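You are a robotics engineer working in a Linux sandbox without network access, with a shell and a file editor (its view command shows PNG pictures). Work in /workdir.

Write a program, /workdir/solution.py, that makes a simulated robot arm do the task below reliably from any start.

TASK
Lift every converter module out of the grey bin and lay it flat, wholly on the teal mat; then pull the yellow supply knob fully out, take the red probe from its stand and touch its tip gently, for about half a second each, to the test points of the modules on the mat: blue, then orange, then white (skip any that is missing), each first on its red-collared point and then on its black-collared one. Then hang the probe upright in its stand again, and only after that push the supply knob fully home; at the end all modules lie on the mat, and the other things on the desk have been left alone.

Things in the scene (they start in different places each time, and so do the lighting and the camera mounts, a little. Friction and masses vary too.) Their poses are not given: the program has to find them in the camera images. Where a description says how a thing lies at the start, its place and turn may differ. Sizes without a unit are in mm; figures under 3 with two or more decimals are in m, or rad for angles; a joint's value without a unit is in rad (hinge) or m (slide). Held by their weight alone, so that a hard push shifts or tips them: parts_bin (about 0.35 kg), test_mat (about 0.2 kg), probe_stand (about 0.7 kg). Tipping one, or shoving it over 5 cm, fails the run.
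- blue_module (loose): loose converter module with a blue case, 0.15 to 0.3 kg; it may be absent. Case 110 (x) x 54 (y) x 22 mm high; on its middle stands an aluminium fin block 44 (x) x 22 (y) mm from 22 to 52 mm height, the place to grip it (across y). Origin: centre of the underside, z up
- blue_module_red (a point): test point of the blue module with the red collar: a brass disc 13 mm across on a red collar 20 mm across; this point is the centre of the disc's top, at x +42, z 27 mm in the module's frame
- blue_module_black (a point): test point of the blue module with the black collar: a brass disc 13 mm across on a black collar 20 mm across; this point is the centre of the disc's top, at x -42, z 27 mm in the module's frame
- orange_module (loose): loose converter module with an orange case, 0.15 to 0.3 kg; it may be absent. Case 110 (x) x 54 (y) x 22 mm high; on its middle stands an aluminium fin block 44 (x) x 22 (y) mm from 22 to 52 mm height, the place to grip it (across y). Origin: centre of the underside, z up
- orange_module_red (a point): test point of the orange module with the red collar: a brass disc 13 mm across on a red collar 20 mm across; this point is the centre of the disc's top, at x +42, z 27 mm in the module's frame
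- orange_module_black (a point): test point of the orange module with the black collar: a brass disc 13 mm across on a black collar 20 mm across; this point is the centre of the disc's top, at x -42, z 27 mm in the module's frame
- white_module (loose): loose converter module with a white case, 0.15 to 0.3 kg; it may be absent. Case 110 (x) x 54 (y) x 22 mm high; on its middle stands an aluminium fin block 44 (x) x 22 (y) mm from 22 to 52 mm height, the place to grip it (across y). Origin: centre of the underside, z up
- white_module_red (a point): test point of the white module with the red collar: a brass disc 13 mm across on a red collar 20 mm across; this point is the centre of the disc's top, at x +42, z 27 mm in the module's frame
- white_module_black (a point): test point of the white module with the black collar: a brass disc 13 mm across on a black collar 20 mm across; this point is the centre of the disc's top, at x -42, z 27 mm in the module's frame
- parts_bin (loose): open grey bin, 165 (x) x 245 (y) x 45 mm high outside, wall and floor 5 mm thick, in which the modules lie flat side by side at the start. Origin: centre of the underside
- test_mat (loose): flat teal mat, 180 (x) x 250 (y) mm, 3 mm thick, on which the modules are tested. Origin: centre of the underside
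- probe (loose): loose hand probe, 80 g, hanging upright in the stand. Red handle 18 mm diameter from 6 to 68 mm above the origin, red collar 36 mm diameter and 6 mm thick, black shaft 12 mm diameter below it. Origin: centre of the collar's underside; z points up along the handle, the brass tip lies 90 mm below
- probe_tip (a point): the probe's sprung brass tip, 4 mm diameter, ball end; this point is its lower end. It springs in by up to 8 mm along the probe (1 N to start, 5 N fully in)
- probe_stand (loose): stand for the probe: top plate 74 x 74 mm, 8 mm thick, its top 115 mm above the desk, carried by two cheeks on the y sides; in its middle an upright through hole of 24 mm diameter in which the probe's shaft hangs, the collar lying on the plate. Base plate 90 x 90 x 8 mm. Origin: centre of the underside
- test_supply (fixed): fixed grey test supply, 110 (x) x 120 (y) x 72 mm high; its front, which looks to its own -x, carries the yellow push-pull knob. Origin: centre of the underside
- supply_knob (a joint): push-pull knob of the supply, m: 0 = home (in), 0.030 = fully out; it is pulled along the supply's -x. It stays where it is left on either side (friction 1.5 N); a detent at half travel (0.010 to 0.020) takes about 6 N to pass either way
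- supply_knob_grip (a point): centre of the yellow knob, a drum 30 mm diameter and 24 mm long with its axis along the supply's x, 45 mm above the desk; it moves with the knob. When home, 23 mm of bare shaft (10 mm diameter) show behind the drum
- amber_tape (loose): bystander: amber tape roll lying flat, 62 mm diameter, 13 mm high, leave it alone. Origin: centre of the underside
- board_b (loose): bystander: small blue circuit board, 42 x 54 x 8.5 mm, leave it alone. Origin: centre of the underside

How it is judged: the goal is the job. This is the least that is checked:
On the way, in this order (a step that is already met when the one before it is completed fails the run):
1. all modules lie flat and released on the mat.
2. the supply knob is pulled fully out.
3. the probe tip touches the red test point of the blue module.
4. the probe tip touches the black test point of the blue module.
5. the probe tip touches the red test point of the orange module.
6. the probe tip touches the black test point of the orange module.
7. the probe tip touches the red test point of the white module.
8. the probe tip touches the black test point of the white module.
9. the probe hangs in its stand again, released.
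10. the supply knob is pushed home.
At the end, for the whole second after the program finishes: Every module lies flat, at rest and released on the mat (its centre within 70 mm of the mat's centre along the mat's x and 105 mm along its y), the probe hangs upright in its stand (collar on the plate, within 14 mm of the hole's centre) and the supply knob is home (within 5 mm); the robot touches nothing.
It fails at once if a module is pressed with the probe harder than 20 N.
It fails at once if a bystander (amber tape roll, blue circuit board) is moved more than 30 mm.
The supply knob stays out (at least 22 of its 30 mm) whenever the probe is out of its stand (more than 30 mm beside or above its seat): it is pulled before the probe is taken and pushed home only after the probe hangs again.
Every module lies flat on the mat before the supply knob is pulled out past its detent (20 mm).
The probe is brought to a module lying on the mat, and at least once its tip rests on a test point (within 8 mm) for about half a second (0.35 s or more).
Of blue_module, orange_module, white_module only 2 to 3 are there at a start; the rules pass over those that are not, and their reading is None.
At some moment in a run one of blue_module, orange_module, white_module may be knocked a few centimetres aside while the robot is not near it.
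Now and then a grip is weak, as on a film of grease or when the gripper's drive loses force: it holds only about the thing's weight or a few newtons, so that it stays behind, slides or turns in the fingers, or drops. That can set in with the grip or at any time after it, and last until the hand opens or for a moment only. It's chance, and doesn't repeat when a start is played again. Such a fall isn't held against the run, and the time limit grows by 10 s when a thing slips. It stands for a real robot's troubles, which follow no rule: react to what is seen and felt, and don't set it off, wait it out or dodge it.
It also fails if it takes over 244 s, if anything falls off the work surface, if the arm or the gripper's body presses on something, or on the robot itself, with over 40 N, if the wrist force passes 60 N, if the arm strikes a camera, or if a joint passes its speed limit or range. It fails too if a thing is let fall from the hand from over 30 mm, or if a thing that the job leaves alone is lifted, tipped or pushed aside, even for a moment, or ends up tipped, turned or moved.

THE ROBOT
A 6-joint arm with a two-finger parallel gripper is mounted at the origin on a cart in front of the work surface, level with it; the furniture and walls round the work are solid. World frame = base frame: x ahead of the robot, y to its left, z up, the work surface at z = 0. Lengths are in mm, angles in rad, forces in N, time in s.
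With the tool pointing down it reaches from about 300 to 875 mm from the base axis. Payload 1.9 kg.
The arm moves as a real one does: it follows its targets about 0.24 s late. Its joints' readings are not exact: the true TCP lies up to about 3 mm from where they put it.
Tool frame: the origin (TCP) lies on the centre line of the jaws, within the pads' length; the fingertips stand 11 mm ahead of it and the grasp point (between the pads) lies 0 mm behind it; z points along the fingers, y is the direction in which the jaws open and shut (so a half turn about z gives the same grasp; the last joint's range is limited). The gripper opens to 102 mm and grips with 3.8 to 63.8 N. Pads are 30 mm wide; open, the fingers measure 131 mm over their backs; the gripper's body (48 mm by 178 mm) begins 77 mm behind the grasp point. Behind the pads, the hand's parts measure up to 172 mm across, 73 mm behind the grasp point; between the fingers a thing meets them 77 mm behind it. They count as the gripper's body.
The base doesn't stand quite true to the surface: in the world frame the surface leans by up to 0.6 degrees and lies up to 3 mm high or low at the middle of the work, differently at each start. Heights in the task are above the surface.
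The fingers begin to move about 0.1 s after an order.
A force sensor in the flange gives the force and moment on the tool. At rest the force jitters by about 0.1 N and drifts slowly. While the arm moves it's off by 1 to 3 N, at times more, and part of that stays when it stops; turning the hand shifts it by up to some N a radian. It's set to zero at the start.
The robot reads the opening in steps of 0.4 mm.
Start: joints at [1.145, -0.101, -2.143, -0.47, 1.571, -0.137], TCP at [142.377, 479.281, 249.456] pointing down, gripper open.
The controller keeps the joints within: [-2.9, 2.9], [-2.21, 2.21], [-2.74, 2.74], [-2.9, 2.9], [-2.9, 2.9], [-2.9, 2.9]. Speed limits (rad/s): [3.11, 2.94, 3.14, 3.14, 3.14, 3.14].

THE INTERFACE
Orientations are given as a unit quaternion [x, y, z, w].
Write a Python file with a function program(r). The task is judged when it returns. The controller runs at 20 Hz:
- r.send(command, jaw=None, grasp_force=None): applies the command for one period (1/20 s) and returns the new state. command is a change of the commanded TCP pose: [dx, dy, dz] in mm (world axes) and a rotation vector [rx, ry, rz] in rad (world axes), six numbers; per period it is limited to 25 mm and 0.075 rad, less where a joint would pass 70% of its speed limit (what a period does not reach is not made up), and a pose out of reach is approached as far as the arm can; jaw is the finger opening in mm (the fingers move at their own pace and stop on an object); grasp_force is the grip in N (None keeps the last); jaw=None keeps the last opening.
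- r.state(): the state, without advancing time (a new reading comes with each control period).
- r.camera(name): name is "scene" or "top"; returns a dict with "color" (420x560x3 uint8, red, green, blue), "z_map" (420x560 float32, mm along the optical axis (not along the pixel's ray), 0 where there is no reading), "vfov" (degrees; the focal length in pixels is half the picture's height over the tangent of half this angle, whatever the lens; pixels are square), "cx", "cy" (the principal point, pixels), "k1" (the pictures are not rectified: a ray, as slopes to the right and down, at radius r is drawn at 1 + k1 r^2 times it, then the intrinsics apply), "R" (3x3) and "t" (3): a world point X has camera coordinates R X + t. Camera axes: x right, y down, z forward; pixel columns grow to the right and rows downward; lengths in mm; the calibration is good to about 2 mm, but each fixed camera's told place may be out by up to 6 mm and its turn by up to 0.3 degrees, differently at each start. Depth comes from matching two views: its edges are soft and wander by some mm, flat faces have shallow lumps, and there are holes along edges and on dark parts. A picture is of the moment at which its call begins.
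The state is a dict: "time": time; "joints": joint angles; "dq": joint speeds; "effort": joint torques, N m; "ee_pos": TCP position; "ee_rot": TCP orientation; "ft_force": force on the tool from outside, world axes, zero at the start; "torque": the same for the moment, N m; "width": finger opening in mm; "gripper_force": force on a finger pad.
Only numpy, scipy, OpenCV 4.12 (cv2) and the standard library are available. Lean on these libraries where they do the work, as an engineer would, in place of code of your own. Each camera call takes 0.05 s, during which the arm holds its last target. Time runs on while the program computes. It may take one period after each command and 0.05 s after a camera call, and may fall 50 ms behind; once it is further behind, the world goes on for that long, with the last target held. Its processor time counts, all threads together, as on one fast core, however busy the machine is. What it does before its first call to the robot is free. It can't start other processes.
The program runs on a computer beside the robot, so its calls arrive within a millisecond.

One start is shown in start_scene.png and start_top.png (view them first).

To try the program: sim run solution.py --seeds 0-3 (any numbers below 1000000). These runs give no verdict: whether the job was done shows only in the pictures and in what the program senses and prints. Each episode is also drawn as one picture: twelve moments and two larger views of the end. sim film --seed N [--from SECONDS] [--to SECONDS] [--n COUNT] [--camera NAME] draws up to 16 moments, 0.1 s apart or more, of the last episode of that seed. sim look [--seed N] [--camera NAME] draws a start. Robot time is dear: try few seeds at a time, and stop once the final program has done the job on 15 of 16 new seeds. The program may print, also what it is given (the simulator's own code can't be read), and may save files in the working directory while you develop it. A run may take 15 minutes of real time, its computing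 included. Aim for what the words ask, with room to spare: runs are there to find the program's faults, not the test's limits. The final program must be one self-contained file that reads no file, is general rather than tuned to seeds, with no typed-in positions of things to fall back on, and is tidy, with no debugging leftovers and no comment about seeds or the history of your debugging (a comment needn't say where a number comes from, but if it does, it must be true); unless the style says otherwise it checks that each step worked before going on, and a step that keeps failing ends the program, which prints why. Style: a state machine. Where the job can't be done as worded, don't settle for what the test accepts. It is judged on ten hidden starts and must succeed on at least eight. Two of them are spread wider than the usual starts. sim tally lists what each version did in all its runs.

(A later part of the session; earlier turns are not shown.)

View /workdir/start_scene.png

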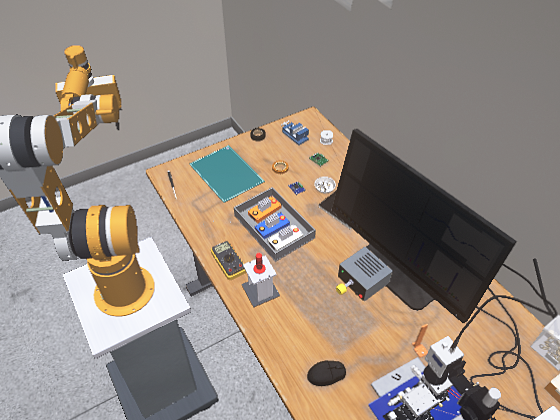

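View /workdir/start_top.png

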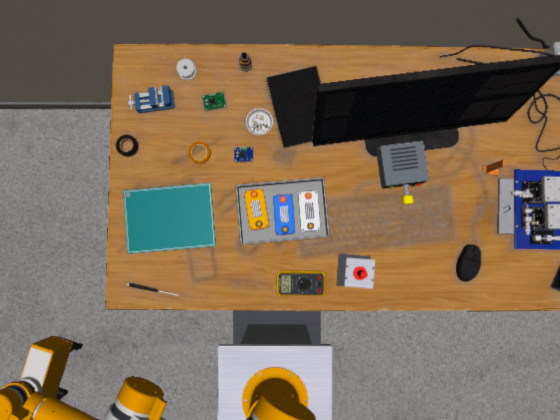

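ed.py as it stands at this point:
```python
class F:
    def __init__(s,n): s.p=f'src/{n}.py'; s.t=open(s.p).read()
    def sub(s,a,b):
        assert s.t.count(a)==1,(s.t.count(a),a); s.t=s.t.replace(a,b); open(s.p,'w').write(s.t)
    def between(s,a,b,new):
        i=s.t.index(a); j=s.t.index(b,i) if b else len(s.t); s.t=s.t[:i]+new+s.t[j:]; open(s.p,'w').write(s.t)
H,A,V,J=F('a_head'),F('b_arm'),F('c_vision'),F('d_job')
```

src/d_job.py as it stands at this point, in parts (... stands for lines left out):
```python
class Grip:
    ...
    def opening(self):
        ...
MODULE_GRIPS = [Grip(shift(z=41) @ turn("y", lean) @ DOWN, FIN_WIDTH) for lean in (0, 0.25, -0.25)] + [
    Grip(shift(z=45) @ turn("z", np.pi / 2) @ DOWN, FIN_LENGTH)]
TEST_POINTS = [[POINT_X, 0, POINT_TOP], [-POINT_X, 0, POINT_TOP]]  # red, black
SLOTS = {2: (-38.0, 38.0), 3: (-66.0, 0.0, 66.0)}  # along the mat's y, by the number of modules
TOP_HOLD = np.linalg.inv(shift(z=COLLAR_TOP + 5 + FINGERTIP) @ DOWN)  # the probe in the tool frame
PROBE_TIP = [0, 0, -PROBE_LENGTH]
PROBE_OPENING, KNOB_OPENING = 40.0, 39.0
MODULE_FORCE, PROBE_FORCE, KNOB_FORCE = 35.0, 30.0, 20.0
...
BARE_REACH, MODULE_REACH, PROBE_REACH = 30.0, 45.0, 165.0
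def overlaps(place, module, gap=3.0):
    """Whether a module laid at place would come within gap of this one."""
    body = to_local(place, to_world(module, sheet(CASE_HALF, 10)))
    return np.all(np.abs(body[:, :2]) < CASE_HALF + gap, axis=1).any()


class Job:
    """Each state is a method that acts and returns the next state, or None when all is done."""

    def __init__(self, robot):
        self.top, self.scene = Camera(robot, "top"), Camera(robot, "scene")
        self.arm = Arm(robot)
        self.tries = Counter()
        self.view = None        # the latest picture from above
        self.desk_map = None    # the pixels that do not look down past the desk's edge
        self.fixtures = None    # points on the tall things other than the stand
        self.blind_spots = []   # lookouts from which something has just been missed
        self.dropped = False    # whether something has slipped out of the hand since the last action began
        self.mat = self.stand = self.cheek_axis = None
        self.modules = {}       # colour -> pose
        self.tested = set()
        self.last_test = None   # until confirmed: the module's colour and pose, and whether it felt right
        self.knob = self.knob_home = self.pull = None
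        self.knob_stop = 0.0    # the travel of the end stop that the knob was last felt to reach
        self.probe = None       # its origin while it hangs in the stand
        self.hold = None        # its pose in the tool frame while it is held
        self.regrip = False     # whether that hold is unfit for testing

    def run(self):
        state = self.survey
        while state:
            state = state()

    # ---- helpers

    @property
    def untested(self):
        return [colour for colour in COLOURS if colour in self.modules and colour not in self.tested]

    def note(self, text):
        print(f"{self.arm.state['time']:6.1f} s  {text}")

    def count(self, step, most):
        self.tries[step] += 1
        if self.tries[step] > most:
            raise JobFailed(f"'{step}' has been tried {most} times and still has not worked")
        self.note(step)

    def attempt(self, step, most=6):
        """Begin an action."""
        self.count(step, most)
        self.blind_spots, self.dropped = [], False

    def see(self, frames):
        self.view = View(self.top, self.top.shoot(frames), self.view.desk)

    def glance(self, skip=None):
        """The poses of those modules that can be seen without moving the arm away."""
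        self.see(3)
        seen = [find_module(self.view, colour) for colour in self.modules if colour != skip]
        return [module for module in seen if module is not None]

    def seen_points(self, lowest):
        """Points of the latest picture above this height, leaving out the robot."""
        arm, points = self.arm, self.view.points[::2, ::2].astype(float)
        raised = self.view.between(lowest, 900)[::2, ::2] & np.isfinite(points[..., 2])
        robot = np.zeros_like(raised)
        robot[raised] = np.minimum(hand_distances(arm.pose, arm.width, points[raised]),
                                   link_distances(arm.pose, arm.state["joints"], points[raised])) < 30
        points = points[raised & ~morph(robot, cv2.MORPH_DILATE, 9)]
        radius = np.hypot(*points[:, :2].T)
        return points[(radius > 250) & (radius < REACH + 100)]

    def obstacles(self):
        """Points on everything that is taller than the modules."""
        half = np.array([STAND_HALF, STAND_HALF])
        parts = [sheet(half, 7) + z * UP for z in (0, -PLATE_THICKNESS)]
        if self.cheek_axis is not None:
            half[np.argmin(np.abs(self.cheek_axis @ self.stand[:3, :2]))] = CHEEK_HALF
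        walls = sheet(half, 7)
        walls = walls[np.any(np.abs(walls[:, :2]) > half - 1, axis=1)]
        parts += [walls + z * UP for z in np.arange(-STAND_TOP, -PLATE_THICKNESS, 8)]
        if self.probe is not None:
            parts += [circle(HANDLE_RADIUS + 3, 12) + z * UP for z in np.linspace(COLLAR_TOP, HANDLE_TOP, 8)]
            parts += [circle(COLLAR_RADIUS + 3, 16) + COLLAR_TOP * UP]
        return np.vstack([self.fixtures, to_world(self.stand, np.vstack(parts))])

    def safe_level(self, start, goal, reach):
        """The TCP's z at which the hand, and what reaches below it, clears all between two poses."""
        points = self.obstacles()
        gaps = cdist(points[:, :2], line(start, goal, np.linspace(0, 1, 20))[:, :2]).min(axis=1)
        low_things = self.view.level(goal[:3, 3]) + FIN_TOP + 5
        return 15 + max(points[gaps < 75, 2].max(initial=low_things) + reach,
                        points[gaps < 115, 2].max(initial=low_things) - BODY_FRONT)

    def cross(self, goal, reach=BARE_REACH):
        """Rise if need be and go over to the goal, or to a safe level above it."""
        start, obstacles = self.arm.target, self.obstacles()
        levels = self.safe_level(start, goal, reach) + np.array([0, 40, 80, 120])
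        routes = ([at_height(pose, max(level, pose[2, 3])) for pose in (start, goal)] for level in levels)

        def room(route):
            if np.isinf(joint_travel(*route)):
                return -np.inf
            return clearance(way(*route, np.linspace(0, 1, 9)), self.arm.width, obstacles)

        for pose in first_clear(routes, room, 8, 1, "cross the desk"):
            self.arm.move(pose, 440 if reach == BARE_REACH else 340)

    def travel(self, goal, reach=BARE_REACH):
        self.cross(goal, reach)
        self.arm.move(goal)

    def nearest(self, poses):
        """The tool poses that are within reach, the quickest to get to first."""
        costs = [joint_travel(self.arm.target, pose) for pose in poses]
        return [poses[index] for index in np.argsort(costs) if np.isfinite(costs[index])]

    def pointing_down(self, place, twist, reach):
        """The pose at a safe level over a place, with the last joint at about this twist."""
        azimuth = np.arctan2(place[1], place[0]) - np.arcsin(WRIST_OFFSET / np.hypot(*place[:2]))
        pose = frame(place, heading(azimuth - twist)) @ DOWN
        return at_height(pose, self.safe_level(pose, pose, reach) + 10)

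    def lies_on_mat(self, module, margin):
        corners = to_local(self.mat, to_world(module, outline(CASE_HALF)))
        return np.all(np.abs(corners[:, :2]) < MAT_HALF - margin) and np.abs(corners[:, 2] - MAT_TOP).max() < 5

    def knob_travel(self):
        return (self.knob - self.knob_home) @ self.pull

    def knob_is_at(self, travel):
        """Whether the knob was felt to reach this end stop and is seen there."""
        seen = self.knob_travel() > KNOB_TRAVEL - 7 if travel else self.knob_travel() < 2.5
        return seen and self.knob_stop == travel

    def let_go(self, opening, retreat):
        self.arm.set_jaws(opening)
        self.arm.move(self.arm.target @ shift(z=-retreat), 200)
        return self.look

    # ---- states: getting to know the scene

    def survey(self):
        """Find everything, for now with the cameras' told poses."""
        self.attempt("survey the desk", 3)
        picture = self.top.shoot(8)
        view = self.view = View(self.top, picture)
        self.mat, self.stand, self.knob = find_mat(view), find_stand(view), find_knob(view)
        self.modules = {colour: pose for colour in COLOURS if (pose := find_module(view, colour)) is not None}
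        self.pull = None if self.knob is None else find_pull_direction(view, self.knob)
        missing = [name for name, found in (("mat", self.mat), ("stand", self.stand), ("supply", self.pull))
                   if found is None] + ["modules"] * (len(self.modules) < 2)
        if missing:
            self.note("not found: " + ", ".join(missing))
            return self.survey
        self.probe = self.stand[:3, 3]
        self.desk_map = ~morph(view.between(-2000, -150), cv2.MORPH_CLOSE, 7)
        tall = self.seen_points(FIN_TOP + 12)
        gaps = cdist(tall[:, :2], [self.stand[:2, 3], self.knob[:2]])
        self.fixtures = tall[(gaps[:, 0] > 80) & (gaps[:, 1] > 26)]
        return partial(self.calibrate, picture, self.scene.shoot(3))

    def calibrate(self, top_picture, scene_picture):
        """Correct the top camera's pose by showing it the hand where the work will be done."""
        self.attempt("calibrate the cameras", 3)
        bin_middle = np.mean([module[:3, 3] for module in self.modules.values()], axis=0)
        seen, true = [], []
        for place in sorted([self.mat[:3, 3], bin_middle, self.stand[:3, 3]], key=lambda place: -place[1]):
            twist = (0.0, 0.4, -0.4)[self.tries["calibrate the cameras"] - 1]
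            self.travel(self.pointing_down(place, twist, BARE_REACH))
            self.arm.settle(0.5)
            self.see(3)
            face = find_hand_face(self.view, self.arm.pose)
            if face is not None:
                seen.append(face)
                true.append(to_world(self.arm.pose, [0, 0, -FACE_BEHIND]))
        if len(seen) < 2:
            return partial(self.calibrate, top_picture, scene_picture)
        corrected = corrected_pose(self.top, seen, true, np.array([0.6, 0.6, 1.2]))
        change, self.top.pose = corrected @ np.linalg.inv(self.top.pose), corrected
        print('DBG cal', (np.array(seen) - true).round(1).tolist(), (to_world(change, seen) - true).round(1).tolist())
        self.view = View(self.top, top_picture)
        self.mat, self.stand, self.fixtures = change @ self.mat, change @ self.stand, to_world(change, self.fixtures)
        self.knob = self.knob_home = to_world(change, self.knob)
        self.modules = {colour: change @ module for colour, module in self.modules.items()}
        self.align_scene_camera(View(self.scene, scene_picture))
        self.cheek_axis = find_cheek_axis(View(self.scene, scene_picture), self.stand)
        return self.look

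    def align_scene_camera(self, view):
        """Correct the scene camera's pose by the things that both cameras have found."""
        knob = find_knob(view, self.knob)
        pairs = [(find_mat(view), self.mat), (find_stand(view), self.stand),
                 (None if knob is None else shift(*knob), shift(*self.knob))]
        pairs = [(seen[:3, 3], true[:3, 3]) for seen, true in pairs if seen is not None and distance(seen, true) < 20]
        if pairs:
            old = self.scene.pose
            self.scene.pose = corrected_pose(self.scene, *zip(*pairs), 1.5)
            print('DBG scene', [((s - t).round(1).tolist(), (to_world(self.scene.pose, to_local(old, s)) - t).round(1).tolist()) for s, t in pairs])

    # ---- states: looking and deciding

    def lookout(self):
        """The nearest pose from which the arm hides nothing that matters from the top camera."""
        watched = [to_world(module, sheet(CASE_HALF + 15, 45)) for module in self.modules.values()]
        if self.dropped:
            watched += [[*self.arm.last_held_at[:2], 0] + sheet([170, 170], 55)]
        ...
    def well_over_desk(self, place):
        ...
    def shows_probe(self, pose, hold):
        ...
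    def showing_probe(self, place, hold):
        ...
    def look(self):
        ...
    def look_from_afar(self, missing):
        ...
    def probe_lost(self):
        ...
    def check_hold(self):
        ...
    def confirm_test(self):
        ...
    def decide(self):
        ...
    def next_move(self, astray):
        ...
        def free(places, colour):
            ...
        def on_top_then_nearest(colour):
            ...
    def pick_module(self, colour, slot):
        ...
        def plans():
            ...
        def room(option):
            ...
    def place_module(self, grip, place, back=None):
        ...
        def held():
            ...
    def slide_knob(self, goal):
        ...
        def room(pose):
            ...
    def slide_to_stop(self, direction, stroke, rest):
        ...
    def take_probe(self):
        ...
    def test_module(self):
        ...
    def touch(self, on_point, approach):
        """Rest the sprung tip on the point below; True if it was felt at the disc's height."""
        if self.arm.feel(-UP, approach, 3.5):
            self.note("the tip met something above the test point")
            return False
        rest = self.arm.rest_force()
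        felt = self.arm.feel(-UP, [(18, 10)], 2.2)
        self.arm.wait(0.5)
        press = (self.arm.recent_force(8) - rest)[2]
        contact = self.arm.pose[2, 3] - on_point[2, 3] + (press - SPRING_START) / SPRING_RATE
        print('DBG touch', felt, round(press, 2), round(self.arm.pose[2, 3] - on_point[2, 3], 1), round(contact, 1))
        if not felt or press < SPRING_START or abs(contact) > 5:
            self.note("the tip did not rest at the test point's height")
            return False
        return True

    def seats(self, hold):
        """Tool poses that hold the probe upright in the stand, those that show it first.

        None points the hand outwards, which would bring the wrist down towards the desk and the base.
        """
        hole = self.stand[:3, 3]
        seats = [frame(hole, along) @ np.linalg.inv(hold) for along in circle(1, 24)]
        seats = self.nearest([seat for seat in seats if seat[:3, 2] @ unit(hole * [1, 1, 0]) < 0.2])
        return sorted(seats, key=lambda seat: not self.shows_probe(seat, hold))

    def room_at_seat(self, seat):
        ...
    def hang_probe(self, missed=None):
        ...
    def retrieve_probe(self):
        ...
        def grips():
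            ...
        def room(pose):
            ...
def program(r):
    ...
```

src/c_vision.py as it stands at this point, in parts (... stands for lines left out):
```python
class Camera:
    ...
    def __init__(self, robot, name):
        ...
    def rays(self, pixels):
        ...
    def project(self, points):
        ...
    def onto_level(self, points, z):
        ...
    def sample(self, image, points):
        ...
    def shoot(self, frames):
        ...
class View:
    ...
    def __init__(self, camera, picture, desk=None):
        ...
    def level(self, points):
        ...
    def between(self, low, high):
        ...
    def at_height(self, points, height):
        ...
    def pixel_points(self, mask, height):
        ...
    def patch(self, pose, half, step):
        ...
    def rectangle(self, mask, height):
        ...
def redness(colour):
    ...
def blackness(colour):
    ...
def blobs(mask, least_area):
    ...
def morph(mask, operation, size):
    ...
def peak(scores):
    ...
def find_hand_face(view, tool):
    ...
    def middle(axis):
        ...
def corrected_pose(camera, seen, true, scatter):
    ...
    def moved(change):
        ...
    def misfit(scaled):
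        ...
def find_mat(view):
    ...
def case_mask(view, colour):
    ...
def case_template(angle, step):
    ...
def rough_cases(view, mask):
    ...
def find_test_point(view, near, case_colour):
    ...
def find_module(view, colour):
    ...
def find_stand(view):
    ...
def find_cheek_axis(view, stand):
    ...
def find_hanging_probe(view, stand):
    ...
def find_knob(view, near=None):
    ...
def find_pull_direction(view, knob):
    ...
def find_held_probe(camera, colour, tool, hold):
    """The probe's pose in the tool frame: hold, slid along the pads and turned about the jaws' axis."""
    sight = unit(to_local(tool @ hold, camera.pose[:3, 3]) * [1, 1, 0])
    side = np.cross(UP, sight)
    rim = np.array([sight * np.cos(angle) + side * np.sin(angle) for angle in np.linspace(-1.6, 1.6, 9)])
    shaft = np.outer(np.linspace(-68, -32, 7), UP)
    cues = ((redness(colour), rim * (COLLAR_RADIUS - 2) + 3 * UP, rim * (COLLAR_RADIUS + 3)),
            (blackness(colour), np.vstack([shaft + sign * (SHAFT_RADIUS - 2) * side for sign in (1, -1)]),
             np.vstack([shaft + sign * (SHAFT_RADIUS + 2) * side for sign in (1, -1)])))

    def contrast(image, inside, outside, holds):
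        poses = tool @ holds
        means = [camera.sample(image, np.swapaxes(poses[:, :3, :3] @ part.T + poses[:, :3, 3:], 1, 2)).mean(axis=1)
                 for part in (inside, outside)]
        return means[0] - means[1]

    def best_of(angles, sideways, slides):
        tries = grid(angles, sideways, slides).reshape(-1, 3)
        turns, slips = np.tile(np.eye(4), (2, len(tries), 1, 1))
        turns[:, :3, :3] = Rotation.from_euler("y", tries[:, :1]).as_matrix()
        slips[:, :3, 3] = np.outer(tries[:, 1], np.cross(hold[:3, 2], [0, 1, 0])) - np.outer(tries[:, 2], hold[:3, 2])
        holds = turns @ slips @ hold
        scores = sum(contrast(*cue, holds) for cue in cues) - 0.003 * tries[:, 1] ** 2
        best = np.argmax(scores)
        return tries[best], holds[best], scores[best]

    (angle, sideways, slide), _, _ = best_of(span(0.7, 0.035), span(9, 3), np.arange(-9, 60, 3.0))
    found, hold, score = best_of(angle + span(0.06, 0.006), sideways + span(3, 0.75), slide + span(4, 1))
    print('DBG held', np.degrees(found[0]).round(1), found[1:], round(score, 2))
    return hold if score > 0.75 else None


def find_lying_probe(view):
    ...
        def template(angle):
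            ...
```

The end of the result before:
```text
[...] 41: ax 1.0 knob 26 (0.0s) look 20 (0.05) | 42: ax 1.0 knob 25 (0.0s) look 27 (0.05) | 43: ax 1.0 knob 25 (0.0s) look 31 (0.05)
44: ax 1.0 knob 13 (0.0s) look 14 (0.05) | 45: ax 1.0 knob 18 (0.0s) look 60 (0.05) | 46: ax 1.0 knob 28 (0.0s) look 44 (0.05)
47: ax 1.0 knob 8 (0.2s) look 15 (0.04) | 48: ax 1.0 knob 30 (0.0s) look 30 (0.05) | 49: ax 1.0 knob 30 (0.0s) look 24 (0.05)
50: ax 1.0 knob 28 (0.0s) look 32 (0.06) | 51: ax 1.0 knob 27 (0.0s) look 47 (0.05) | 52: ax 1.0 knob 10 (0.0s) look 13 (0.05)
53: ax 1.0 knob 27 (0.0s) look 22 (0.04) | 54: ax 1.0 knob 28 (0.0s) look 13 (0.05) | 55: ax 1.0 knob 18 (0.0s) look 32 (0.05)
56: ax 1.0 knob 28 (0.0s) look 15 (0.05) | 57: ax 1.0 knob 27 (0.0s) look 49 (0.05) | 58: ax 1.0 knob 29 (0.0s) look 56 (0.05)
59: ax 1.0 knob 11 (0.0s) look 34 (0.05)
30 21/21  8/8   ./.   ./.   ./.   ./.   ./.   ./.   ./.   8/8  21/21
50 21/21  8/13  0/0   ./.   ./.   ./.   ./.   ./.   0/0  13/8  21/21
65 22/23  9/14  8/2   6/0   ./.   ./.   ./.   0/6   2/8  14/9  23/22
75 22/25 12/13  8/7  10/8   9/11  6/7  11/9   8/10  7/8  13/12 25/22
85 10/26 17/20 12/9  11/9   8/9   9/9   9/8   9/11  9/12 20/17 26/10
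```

```bash
cd /workdir; python3 - <<'E'
from ed import *
J.between("        print('DBG touch'","    def seats(self",'''        if not felt or press < SPRING_START or abs(contact) > 5:
            self.note("the tip did not rest at the test point's height")
            return False
        self.note(f"touched with {press:.1f} N, {contact:+.1f} mm from the expected height")
        return True

''')
J.sub("            old = self.scene.pose\n","")
J.between("            print('DBG scene'","\n    # ---- states: looking","")
V.sub("    found, hold, score = best_of(","    _, hold, score = best_of(")
V.between("    print('DBG held'","    return hold if","")
E
cat > build.sh <<'E'
cat src/a_head.py src/b_arm.py src/c_vision.py src/d_job.py | grep -v DBG > solution.py
E
sh build.sh; python3 -m pyflakes solution.py; awk 'length>120{print FILENAME": "FNR": "length}' solution.py; wc -l solution.py; sed -n 1,620p solution.py
```

```bash
cd /workdir; sed -n 621,1000p solution.py
```

```bash
cd /workdir; sed -n '1001,$p' solution.py
```

```text
solution.py: 321: 123
solution.py: 759: 124
1398 solution.py
"""Move the converter modules from the bin to the mat and test them with the probe.

The program is a state machine (class Job). After every action it returns to LOOK, which
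moves the arm out of the camera's way, sees what the action achieved and picks the next one.
Lengths are in mm, angles in rad, forces in N. Poses are 4x4 matrices in the world frame.
"""
from collections import Counter
from dataclasses import dataclass
from functools import partial
from itertools import product

import cv2
import numpy as np
from scipy import optimize, stats
from scipy.spatial.distance import cdist
from scipy.spatial.transform import Rotation

cv2.setNumThreads(1)

PERIOD = 0.05
UP = np.array([0.0, 0.0, 1.0])

# Things, in their own frames.
COLOURS = ("blue", "orange", "white")  # in the order of testing
CASE_HALF = np.array([55.0, 27.0])
CASE_TOP, FIN_TOP = 22.0, 52.0
FIN_LENGTH, FIN_WIDTH = 44.0, 22.0
POINT_X, POINT_TOP = 42.0, 27.0
DISC_RADIUS, RING_RADIUS = 6.5, 10.0
MAT_HALF, MAT_TOP = np.array([90.0, 125.0]), 3.0
STAND_HALF, STAND_TOP, PLATE_THICKNESS = 37.0, 115.0, 8.0
CHEEK_HALF = 27.0  # along the stand's x, as measured in the pictures, plus a little
COLLAR_RADIUS, COLLAR_TOP = 18.0, 6.0
HANDLE_RADIUS, HANDLE_MIDDLE, HANDLE_TOP = 9.0, 37.0, 68.0
SHAFT_RADIUS, PROBE_LENGTH = 6.0, 90.0
SPRING_START, SPRING_RATE = 1.0, 0.5
SUPPLY_TOP = 72.0
KNOB_HEIGHT, KNOB_DIAMETER, KNOB_TRAVEL = 45.0, 30.0, 30.0

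# The arm: link lengths fitted to its joint and TCP readings, and its joint ranges.
SHOULDER_HEIGHT, UPPER_ARM, FOREARM = 287.03, 356.08, 359.13
WRIST_OFFSET, WRIST_LINK, TOOL_LENGTH = 68.3, 211.22, 229.0
JOINT_RANGE = np.array([2.9, 2.21, 2.74, 2.9, 2.9, 2.9])
REACH = 875.0

# The hand, in the tool frame. Its back is a white face that the top camera can see.
FINGERTIP, PAD_HALF = 11.0, 15.0
TIP_THICKNESS, FINGER_THICKNESS = 9.5, 14.5
BODY_HALF, BODY_FRONT = np.array([25.0, 89.0]), 73.0
FACE_HALF, FACE_BEHIND = np.array([22.0, 83.0]), 179.7


class JobFailed(Exception):
    """The job cannot go on; the message says why."""


# ---------------------------------------------------------------- geometry

def shift(x=0.0, y=0.0, z=0.0):
    pose = np.eye(4)
    pose[:3, 3] = x, y, z
    return pose


def turn(axis, angle):
    pose = np.eye(4)
    pose[:3, :3] = Rotation.from_euler(axis, angle).as_matrix()
    return pose


def frame(origin, x_axis, z_axis=UP):
    """The pose at origin with this z axis and its x axis as near to x_axis as can be."""
    z = unit(z_axis)
    y = unit(np.cross(z, x_axis))
    pose = shift(*origin)
    pose[:3, :3] = np.column_stack([np.cross(y, z), y, z])
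    return pose


def unit(vector):
    return np.asarray(vector, float) / np.linalg.norm(vector)


def heading(angle):
    return np.array([np.cos(angle), np.sin(angle), 0.0])


def circle(radius, count):
    return radius * np.array([heading(angle) for angle in np.arange(count) * 2 * np.pi / count])


def to_world(pose, points):
    return np.asarray(points) @ pose[:3, :3].T + pose[:3, 3]


def to_local(pose, points):
    return (np.asarray(points) - pose[:3, 3]) @ pose[:3, :3]


def at_height(pose, z):
    return shift(z=z - pose[2, 3]) @ pose


def distance(a, b):
    return np.linalg.norm(a[:3, 3] - b[:3, 3])


def rotation_between(a, b):
    """The rotation vector, in world axes, that turns pose a like pose b."""
    return Rotation.from_matrix(b[:3, :3] @ a[:3, :3].T).as_rotvec()


def tilt(pose):
    return np.arccos(min(1.0, abs(pose[2, 2])))


def grid(*axes):
    return np.stack(np.meshgrid(*axes, indexing="ij"), axis=-1)


def span(half, step):
    return np.arange(-half, half + step / 2, step)


def outline(half, z=0.0):
    """The corners of a centred rectangle."""
    return np.array([[x * half[0], y * half[1], z] for x, y in ((1, 1), (-1, 1), (-1, -1), (1, -1))])


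def sheet(half, step):
    """Points that cover a centred rectangle, edges included."""
    axes = [np.linspace(-size, size, int(np.ceil(2 * size / step)) + 1) for size in half]
    return grid(*axes, [0.0]).reshape(-1, 3)


def fit_plane(points, bands):
    """Coefficients of z = a x + b y + c, dropping the points outside ever narrower bands."""
    rows = np.column_stack([points[:, :2], np.ones(len(points))])
    plane = np.array([0.0, 0.0, np.median(points[:, 2])])
    for band in bands:
        near = np.abs(rows @ plane - points[:, 2]) < band
        plane = np.linalg.lstsq(rows[near], points[near, 2], rcond=None)[0]
    return plane


DOWN = turn("x", np.pi)
HALF_TURN = turn("z", np.pi)


# ---------------------------------------------------------------- arm model

def arm_direction(base_angle, lean):
    """A unit vector in the arm's plane, leaning outwards from the vertical."""
    return heading(base_angle) * np.sin(lean) + UP * np.cos(lean)


def tool_pose(origin, q):
    """The pose at origin that is turned as the tool is at the joint angles q."""
    lean = q[1] - q[2] + q[3]
    z = np.sin(q[4]) * arm_direction(q[0], lean + np.pi / 2) - np.cos(q[4]) * heading(q[0] + np.pi / 2)
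    link = arm_direction(q[0], lean)
    return frame(origin, np.cos(q[5]) * link + np.sin(q[5]) * np.cross(z, link), z)


def joints_for(pose):
    """Elbow-up joint angles for a tool pose, or None if it is out of range or near a singularity."""
    x, z = pose[:3, 0], pose[:3, 2]
    wrist = pose[:3, 3] - TOOL_LENGTH * z
    radius = np.hypot(*wrist[:2])
    if radius < 2 * WRIST_OFFSET:
        return None
    base = np.arctan2(wrist[1], wrist[0]) - np.arcsin(WRIST_OFFSET / radius)
    outward = heading(base)
    bend = np.arccos(np.clip(-z @ heading(base + np.pi / 2), -1, 1))
    lean = np.arctan2(z @ outward, z[2]) % (2 * np.pi) - np.pi / 2
    link = arm_direction(base, lean)
    target = wrist - WRIST_LINK * link - SHOULDER_HEIGHT * UP
    out, rise = target @ outward, target[2]
    cosine = (out ** 2 + rise ** 2 - UPPER_ARM ** 2 - FOREARM ** 2) / (2 * UPPER_ARM * FOREARM)
    if abs(cosine) > 0.99 or np.sin(bend) < 0.35:
        return None
    elbow = np.arccos(cosine)
    shoulder = np.arctan2(out, rise) - np.arctan2(FOREARM * np.sin(elbow), UPPER_ARM + FOREARM * cosine)
    roll = np.arctan2(x @ np.cross(z, link), x @ link)
    q = np.array([base, shoulder, -elbow, lean - shoulder - elbow, bend, roll])
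    return q if np.all(np.abs(q) < JOINT_RANGE - 0.02) else None


def hand_distances(pose, opening, points):
    """Each point's distance from the fingers and the gripper's body (0 inside them)."""
    local = to_local(pose, points)
    local[:, :2] = np.abs(local[:, :2])
    boxes = (([0, opening / 2, -PAD_HALF], [PAD_HALF, opening / 2 + TIP_THICKNESS, FINGERTIP]),
             ([0, opening / 2, -BODY_FRONT], [PAD_HALF, opening / 2 + FINGER_THICKNESS, -PAD_HALF]),
             ([0, 0, -FACE_BEHIND], [*BODY_HALF, -BODY_FRONT]))
    return np.min([np.linalg.norm(local - np.clip(local, low, high), axis=1) for low, high in boxes], axis=0)


def link_distances(pose, q, points):
    """Each point's distance from the arm's links, taken as capsules."""
    z, side = pose[:3, 2], heading(q[0] + np.pi / 2)
    wrist = pose[:3, 3] - TOOL_LENGTH * z
    knuckle = wrist - WRIST_LINK * arm_direction(q[0], q[1] - q[2] + q[3])
    shoulder = SHOULDER_HEIGHT * UP
    elbow = shoulder + UPPER_ARM * arm_direction(q[0], q[1])
    capsules = ((wrist + 30 * z, wrist - 25 * z, 38), (wrist, knuckle, 38),
                (knuckle, knuckle - 115 * side, 52), (knuckle - 60 * side, elbow - 20 * side, 50),
                (elbow + 110 * side, elbow - 60 * side, 65), (elbow + 70 * side, shoulder + 70 * side, 60))
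    gaps = []
    for start, end, radius in capsules:
        offset, axis = points - start, end - start
        along = np.clip(offset @ axis / (axis @ axis), 0, 1)
        gaps.append(np.linalg.norm(offset - along[:, None] * axis, axis=1) - radius)
    return np.min(gaps, axis=0)


def clearance(poses, opening, points):
    """The least distance between the robot and the points over these tool poses."""
    least = np.inf
    for pose in poses:
        q = joints_for(pose)
        if q is None:
            return -np.inf
        least = min(least, hand_distances(pose, opening, points).min(), link_distances(pose, q, points).min())
    return least


def first_clear(options, room, wanted, needed, what):
    """The first option with the wanted room, else the roomiest one if it has what is needed."""
    best, most = None, -np.inf
    for option in options:
        found = room(option)
        if found >= wanted:
            return option
        if found > most:
            best, most = option, found
    if most < needed:
        raise JobFailed(f"no room for the hand to {what}")
    return best


def joint_travel(*poses):
    """How far the joints turn on the way through these tool poses (infinite if out of reach)."""
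    joints = [joints_for(pose) for pose in poses]
    if any(q is None for q in joints):
        return np.inf
    return np.abs(np.diff(joints, axis=0)).sum() + 5 * sum(max(abs(q[5]) - 2.4, 0) for q in joints)


def line(start, goal, shares):
    """Points on the straight line between two poses, bent outwards where it passes near the base."""
    points = start[:3, 3] + np.outer(shares, goal[:3, 3] - start[:3, 3])
    least_radius = min(np.hypot(*start[:2, 3]), np.hypot(*goal[:2, 3]), 420.0)
    points[:, :2] *= np.maximum(1.0, least_radius / np.hypot(*points[:, :2].T))[:, None]
    return points


def way(start, goal, shares):
    """Tool poses along that line. The hand turns as the joints would, so none winds past its range."""
    points = line(start, goal, shares)
    if np.linalg.norm(rotation_between(start, goal)) < 1e-3:
        return [frame(point, goal[:3, 0], goal[:3, 2]) for point in points]
    first, last = joints_for(start), joints_for(goal)
    return [tool_pose(point, first + share * (last - first)) for point, share in zip(points, shares)]


# ---------------------------------------------------------------- motion

class Arm:
    """Smooth and force-guarded moves of the commanded tool pose."""

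    def __init__(self, robot):
        self.robot = robot
        self.state = robot.state()
        self.target = self.pose
        self.forces = [self.force]
        self.last_held_at = None  # where the TCP was when the fingers last had something between them

    @property
    def pose(self):
        pose = shift(*self.state["ee_pos"])
        pose[:3, :3] = Rotation.from_quat(self.state["ee_rot"]).as_matrix()
        return pose

    @property
    def force(self):
        return np.asarray(self.state["ft_force"])

    @property
    def width(self):
        return self.state["width"]

    def send(self, target, jaw=None, grip=None):
        """Run one period towards the target, within the controller's limits per period."""
        step, spin = target[:3, 3] - self.target[:3, 3], rotation_between(self.target, target)
        share = 1 / max(1.0, np.linalg.norm(step) / 24.5, np.linalg.norm(spin) / 0.074)
        self.state = self.robot.send(np.append(step, spin) * share, jaw, grip)
        self.forces.append(self.force)
        if self.state["gripper_force"] > 1 and self.width > 12:
            self.last_held_at = self.state["ee_pos"]
        self.target = shift(*step * share) @ self.target
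        self.target[:3, :3] = Rotation.from_rotvec(spin * share).as_matrix() @ self.target[:3, :3]

    def recent_force(self, periods):
        return np.mean(self.forces[-periods:], axis=0)

    def rest_force(self):
        """The sensor's present offset, provided that the hand has been free for a moment."""
        return self.recent_force(6)

    def wait(self, seconds):
        for _ in range(round(seconds / PERIOD)):
            self.send(self.target)

    def settle(self, within):
        """Wait until the free hand is at its target, making up for any command that was cut short."""
        goal = self.target
        for _ in range(3):
            for _ in range(24):
                self.send(self.target)
                if distance(self.pose, goal) < within and np.linalg.norm(rotation_between(self.pose, goal)) < within / 100:
                    return
            self.target = self.pose
            self.move(goal)
        raise JobFailed("the arm does not reach its target")

    def move(self, goal, speed=440.0):
        """Move as fast as the speed and the joints allow, easing in and out."""
        start, shares = self.target, np.linspace(0, 1, 13)
        if distance(start, goal) < 0.05 and np.linalg.norm(rotation_between(start, goal)) < 1e-3:
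            return
        if np.isinf(joint_travel(start, goal)) or np.isinf(joint_travel(*(poses := way(start, goal, shares)))):
            raise JobFailed(f"the way to {goal[:3, 3].round()} leaves the arm's reach")
        joint_steps = np.abs(np.diff([joints_for(pose) for pose in poses], axis=0)).max(axis=1)
        seconds = [max(distance(a, b) / speed, np.linalg.norm(rotation_between(a, b)) / 1.4, step / 1.7)
                   for a, b, step in zip(poses, poses[1:], joint_steps)]
        clock = np.append(0, np.cumsum(seconds))
        progress = np.interp(np.linspace(0, clock[-1], int(clock[-1] / PERIOD) + 2), clock, shares)
        easing = np.array([1, 2, 3, 3, 3, 2, 1]) / 15
        for pose in way(start, goal, np.minimum(np.cumsum(np.convolve(np.diff(progress), easing)), 1)):
            self.send(pose)

    def brake(self):
        """Take back the part of the command that the lagging arm has not yet followed."""
        here = self.pose
        while distance(self.target, here) > 0.01 or np.linalg.norm(rotation_between(self.target, here)) > 1e-4:
            self.send(here)

    def feel(self, direction, legs, limit):
        """Creep through (length, speed) legs. Stop and return True if pushed back by limit."""
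        rest, steps = self.rest_force(), []
        for length, speed in legs:
            count = int(np.ceil(length / (speed * PERIOD)))
            steps += [length / count] * count
        for step in steps + [0.0] * 5:
            self.send(shift(*direction * step) @ self.target)
            if (rest - self.recent_force(2)) @ direction > limit or np.linalg.norm(self.force - rest) > limit + 6:
                self.brake()
                return True
        return False

    def yielded(self, rest, free_axis):
        """The target, given way a little to side forces that are not along free_axis."""
        side = self.force - rest
        side -= free_axis * (side @ free_axis)
        size = np.linalg.norm(side)
        return shift(*side / (size + 1e-9) * min(0.01 * max(size - 3, 0), 0.2)) @ self.target

    def set_jaws(self, opening, grip=None, target=None):
        """Order an opening and wait until the fingers have stopped; target() may steer meanwhile."""
        widths = []
        while len(widths) < 5 or (np.ptp(widths[-3:]) > 0.3 and len(widths) < 50):
            self.send(target() if target else self.target, opening, grip)
            widths.append(self.width)
        return self.width

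    def start_jaws(self, opening):
        self.send(self.target, opening)


# ---------------------------------------------------------------- cameras

class Camera:
    """A fixed camera, with a correction to its told pose."""

    def __init__(self, robot, name):
        self.robot, self.name = robot, name
        shot = robot.camera(name)
        rows, columns = shot["z_map"].shape
        self.focal = rows / 2 / np.tan(np.radians(shot["vfov"]) / 2)
        self.centre, self.k1 = np.array([shot["cx"], shot["cy"]]), shot["k1"]
        self.pose = shift(*(-shot["R"].T @ shot["t"]))
        self.pose[:3, :3] = shot["R"].T
        self.pixel_rays = self.rays(grid(np.arange(rows), np.arange(columns))[..., ::-1]).astype(np.float32)

    def rays(self, pixels):
        drawn = (pixels - self.centre) / self.focal
        slopes = drawn
        for _ in range(4):
            slopes = drawn / (1 + self.k1 * np.sum(slopes ** 2, axis=-1, keepdims=True))
        return np.concatenate([slopes, np.ones_like(slopes[..., :1])], axis=-1)

    def project(self, points):
        local = to_local(self.pose, points)
        slopes = local[..., :2] / local[..., 2:]
        return self.centre + self.focal * slopes * (1 + self.k1 * np.sum(slopes ** 2, axis=-1, keepdims=True))

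    def onto_level(self, points, z):
        """Slide points along their lines of sight to the world height z."""
        eye = self.pose[:3, 3]
        return eye + (points - eye) * ((z - eye[2]) / (points[..., 2] - eye[2]))[..., None]

    def sample(self, image, points):
        """The image's values where a two-dimensional array of world points is drawn."""
        pixels = self.project(points).astype(np.float32)
        return cv2.remap(image.astype(np.float32, copy=False), pixels, None, cv2.INTER_LINEAR)

    def shoot(self, frames):
        """Colour and depth, averaged over several pictures; depth is NaN where unknown."""
        shots = [self.robot.camera(self.name) for _ in range(frames)]
        colour = np.mean([shot["color"] for shot in shots], axis=0, dtype=np.float32)
        depths = np.array([shot["z_map"] for shot in shots])
        count = np.count_nonzero(depths, axis=0).astype(np.float32)
        return colour, depths.sum(axis=0) / np.where(count > 0, count, np.nan)


class View:
    """A picture with a world point and a height above the desk for each pixel."""

    def __init__(self, camera, picture, desk=None):
        self.camera = camera
        self.colour, depth = picture
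        self.red, self.green, self.blue = cv2.split(self.colour)
        self.points = to_world(camera.pose.astype(np.float32), camera.pixel_rays * depth[..., None])
        x, y, z = cv2.split(self.points)
        self.in_reach = (x > 0) & (np.hypot(x, y) < REACH) & (np.hypot(x, y) > 250)
        self.desk = desk if desk is not None else fit_plane(
            self.points[self.in_reach & (np.abs(z) < 25)][::3], (15, 8, 5, 3, 3))
        height = np.nan_to_num(z - self.level(self.points), nan=-100.0).astype(np.float32)
        self.height = cv2.medianBlur(height, 3)

    def level(self, points):
        """The desk's z under the points."""
        return points[..., 0] * self.desk[0] + points[..., 1] * self.desk[1] + self.desk[2]

    def between(self, low, high):
        return (self.height > low) & (self.height < high)

    def at_height(self, points, height):
        """Slide points along their lines of sight to this height above the desk."""
        for _ in range(2):
            points = self.camera.onto_level(points, self.level(points) + height)
        return points

    def pixel_points(self, mask, height):
        """Where the masked pixels lie if they are at this height above the desk."""
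        return self.at_height(to_world(self.camera.pose, self.camera.pixel_rays[mask]), height)

    def patch(self, pose, half, step):
        """The picture resampled on the xy plane of a pose, and the world points sampled."""
        points = to_world(pose, grid(span(half[0], step), span(half[1], step), [0.0])[:, :, 0])
        return self.camera.sample(self.colour, points), points

    def rectangle(self, mask, height):
        """Pose and size of the rectangle round the masked pixels; x is its shorter side."""
        points = self.pixel_points(mask, height)
        centre, size, degrees = cv2.minAreaRect(points[:, :2].astype(np.float32))
        angle = np.radians(degrees) + (np.pi / 2 if size[0] > size[1] else 0)
        return frame([*centre, self.level(np.array(centre))], heading(angle)), np.sort(size)


def redness(colour):
    """Above 0.5 on the probe's red; the desk and the orange case stay below."""
    red, green, blue = cv2.split(colour)
    return np.clip(0.5 + 2.5 * (0.42 * red - np.maximum(green, blue)) / (red + 10), 0, 1) * (red > 45)


def blackness(colour):
    return np.clip((115 - np.max(cv2.split(colour), axis=0)) / 80, 0, 1)


def blobs(mask, least_area):
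    """The mask's connected parts, largest first."""
    _, labels, measures, _ = cv2.connectedComponentsWithStats(mask.astype(np.uint8))
    areas = measures[1:, cv2.CC_STAT_AREA]
    return [labels == index + 1 for index in np.argsort(-areas) if areas[index] >= least_area]


def morph(mask, operation, size):
    return cv2.morphologyEx(mask.astype(np.uint8), operation, np.ones((size, size), np.uint8)) > 0


def peak(scores):
    return np.unravel_index(np.argmax(scores), scores.shape)


# ---------------------------------------------------------------- hand-eye calibration

def find_hand_face(view, tool):
    """Where the camera puts the centre of the hand's white back face, or None."""
    step, search = 0.5, 20
    face = tool @ shift(z=-FACE_BEHIND)
    _, points = view.patch(face, FACE_HALF + search, step)
    white = view.camera.sample(view.blue, points)
    rise = view.camera.sample(np.nan_to_num(view.points[..., 2]), points) - points[..., 2]
    on_face = (np.abs(rise) < 20) & (white > 100)
    if on_face.mean() < 0.05:
        return None
    white = np.minimum(white, np.percentile(white[on_face], 30))
    on_face &= white > 0.9 * white.max()
    size = np.round(2 * FACE_HALF / step).astype(int)
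    corner = peak(cv2.matchTemplate(on_face.astype(np.float32), np.ones(size, np.float32), cv2.TM_CCORR))

    def middle(axis):
        """Midway between the two edges across this axis, as an index into the patch."""
        lines, lit = np.moveaxis(white, axis, 0), np.moveaxis(on_face, axis, 0)
        edges = []
        for edge, inward in ((corner[axis], 1), (corner[axis] + size[axis], -1)):
            window = np.clip(edge + inward * np.arange(-10, 15), 0, len(lines) - 1)
            usable = lit[window[-1]] & lit[window[-3]]
            if usable.sum() < 20:
                return np.nan
            slope = np.diff(lines[window][:, usable].mean(axis=1))
            weight = np.maximum(slope - slope.max() / 2, 0)
            edges.append(np.average((window[1:] + window[:-1]) / 2, weights=weight + 1e-9))
        return np.mean(edges) if abs(edges[1] - edges[0] - size[axis]) * step < 4 else np.nan

    offset = np.array([middle(0), middle(1)]) * step - FACE_HALF - search
    if np.isnan(offset).any():
        return None
    inner = morph(on_face, cv2.MORPH_ERODE, 21)
    return view.camera.onto_level(to_world(face, [*offset, 0]), face[2, 3] + np.median(rise[inner]))


def corrected_pose(camera, seen, true, scatter):
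    """The camera pose, near the told one, that best moves the seen points onto the true ones."""
    local = to_local(camera.pose, seen)
    leeway = np.array([3.5] * 3 + [0.003] * 3)

    def moved(change):
        nudge = shift(*change[:3])
        nudge[:3, :3] = Rotation.from_rotvec(change[3:]).as_matrix()
        return camera.pose @ nudge

    def misfit(scaled):
        return np.append((to_world(moved(scaled * leeway), local) - true) / scatter, scaled)

    return moved(optimize.least_squares(misfit, np.zeros(6)).x * leeway)


# ---------------------------------------------------------------- finding things

def find_mat(view):
    """The mat's pose, or None unless its whole outline is seen."""
    teal = (view.green > 1.25 * view.red) & (view.blue > 1.2 * view.red) & (view.blue < 1.25 * view.green)
    teal = morph(morph(teal & view.between(-8, 12), cv2.MORPH_CLOSE, 3), cv2.MORPH_OPEN, 3)
    for blob in blobs(teal, 800):
        pose, size = view.rectangle(blob, MAT_TOP)
        if np.all(np.abs(size - 2 * MAT_HALF) < 18):
            return pose
    return None


def case_mask(view, colour):
    red, green, blue = view.red, view.green, view.blue
    if colour == "blue":
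        tinted = (blue > red + 40) & (blue > 1.25 * green)
    elif colour == "orange":
        tinted = (red > 120) & (blue < 0.25 * red) & (green > 0.3 * red) & (green < 0.95 * red)
    else:
        darkest = np.minimum(np.minimum(red, green), blue)
        tinted = (darkest > 120) & (darkest > 0.62 * np.maximum(np.maximum(red, green), blue))
    return tinted & view.between(14, 80) & view.in_reach


def case_template(angle, step):
    """Weights that favour a case's coloured top and penalise the same colour just round it."""
    x, y = np.abs(grid(span(69, step), span(69, step)) @ turn("z", angle)[:2, :2]).transpose(2, 0, 1)
    case = (x < CASE_HALF[0]) & (y < CASE_HALF[1])
    top = case & ~((x < FIN_LENGTH / 2) & (y < FIN_WIDTH / 2)) & (np.hypot(x - POINT_X, y) > RING_RADIUS)
    border = (x < CASE_HALF[0] + 9) & (y < CASE_HALF[1] + 9) & ~case
    return (top / top.sum() - 0.5 * border / border.sum()).astype(np.float32)


def rough_cases(view, mask):
    """Rough poses of the case tops that the mask's larger parts may be."""
    step, angles = 3.0, np.radians(np.arange(0, 180, 7.5))
    templates = [case_template(angle, step) for angle in angles]
    margin = len(templates[0]) // 2
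    for blob in blobs(morph(mask, cv2.MORPH_CLOSE, 5), 180):
        centre = np.nanmedian(view.points[blob & mask], axis=0)
        _, points = view.patch(shift(*centre), (120, 120), step)
        seen = view.camera.sample(mask, points)
        scores = np.array([cv2.matchTemplate(seen, template, cv2.TM_CCORR) for template in templates])
        best, row, column = peak(scores)
        if scores.max() > 0.35:
            yield frame(points[row + margin, column + margin], heading(angles[best]))


def find_test_point(view, near, case_colour):
    """The collared disc nearest a pose: its centre, its match and how red its collar is."""
    step, half, search = 0.5, 12.0, 10.0
    patch, points = view.patch(near, (half + search, half + search), step)
    radius = np.linalg.norm(grid(span(half, step), span(half, step)), axis=-1)
    brass, *collars = np.array([(205, 160, 55), (225, 50, 40), (35, 35, 35)]) * case_colour.max() / 230
    best = None
    for collar in collars:
        drawn = np.where((radius < RING_RADIUS)[..., None], collar, case_colour)
        drawn = np.where((radius < DISC_RADIUS)[..., None], brass, drawn).astype(np.float32)
        scores = cv2.matchTemplate(patch, cv2.GaussianBlur(drawn, (0, 0), 2.0 / step), cv2.TM_CCOEFF_NORMED)
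        if best is None or scores.max() > best[0]:
            best = scores.max(), peak(scores)
    score, (row, column) = best
    ring = patch[row:row + len(radius), column:column + len(radius)][(radius > 7.5) & (radius < 9.5)]
    return points[row + len(radius) // 2, column + len(radius) // 2], score, ring[:, 0].mean()


def find_module(view, colour):
    """The pose of the module of this colour, if it is seen from above with both test points."""
    mask = case_mask(view, colour)
```

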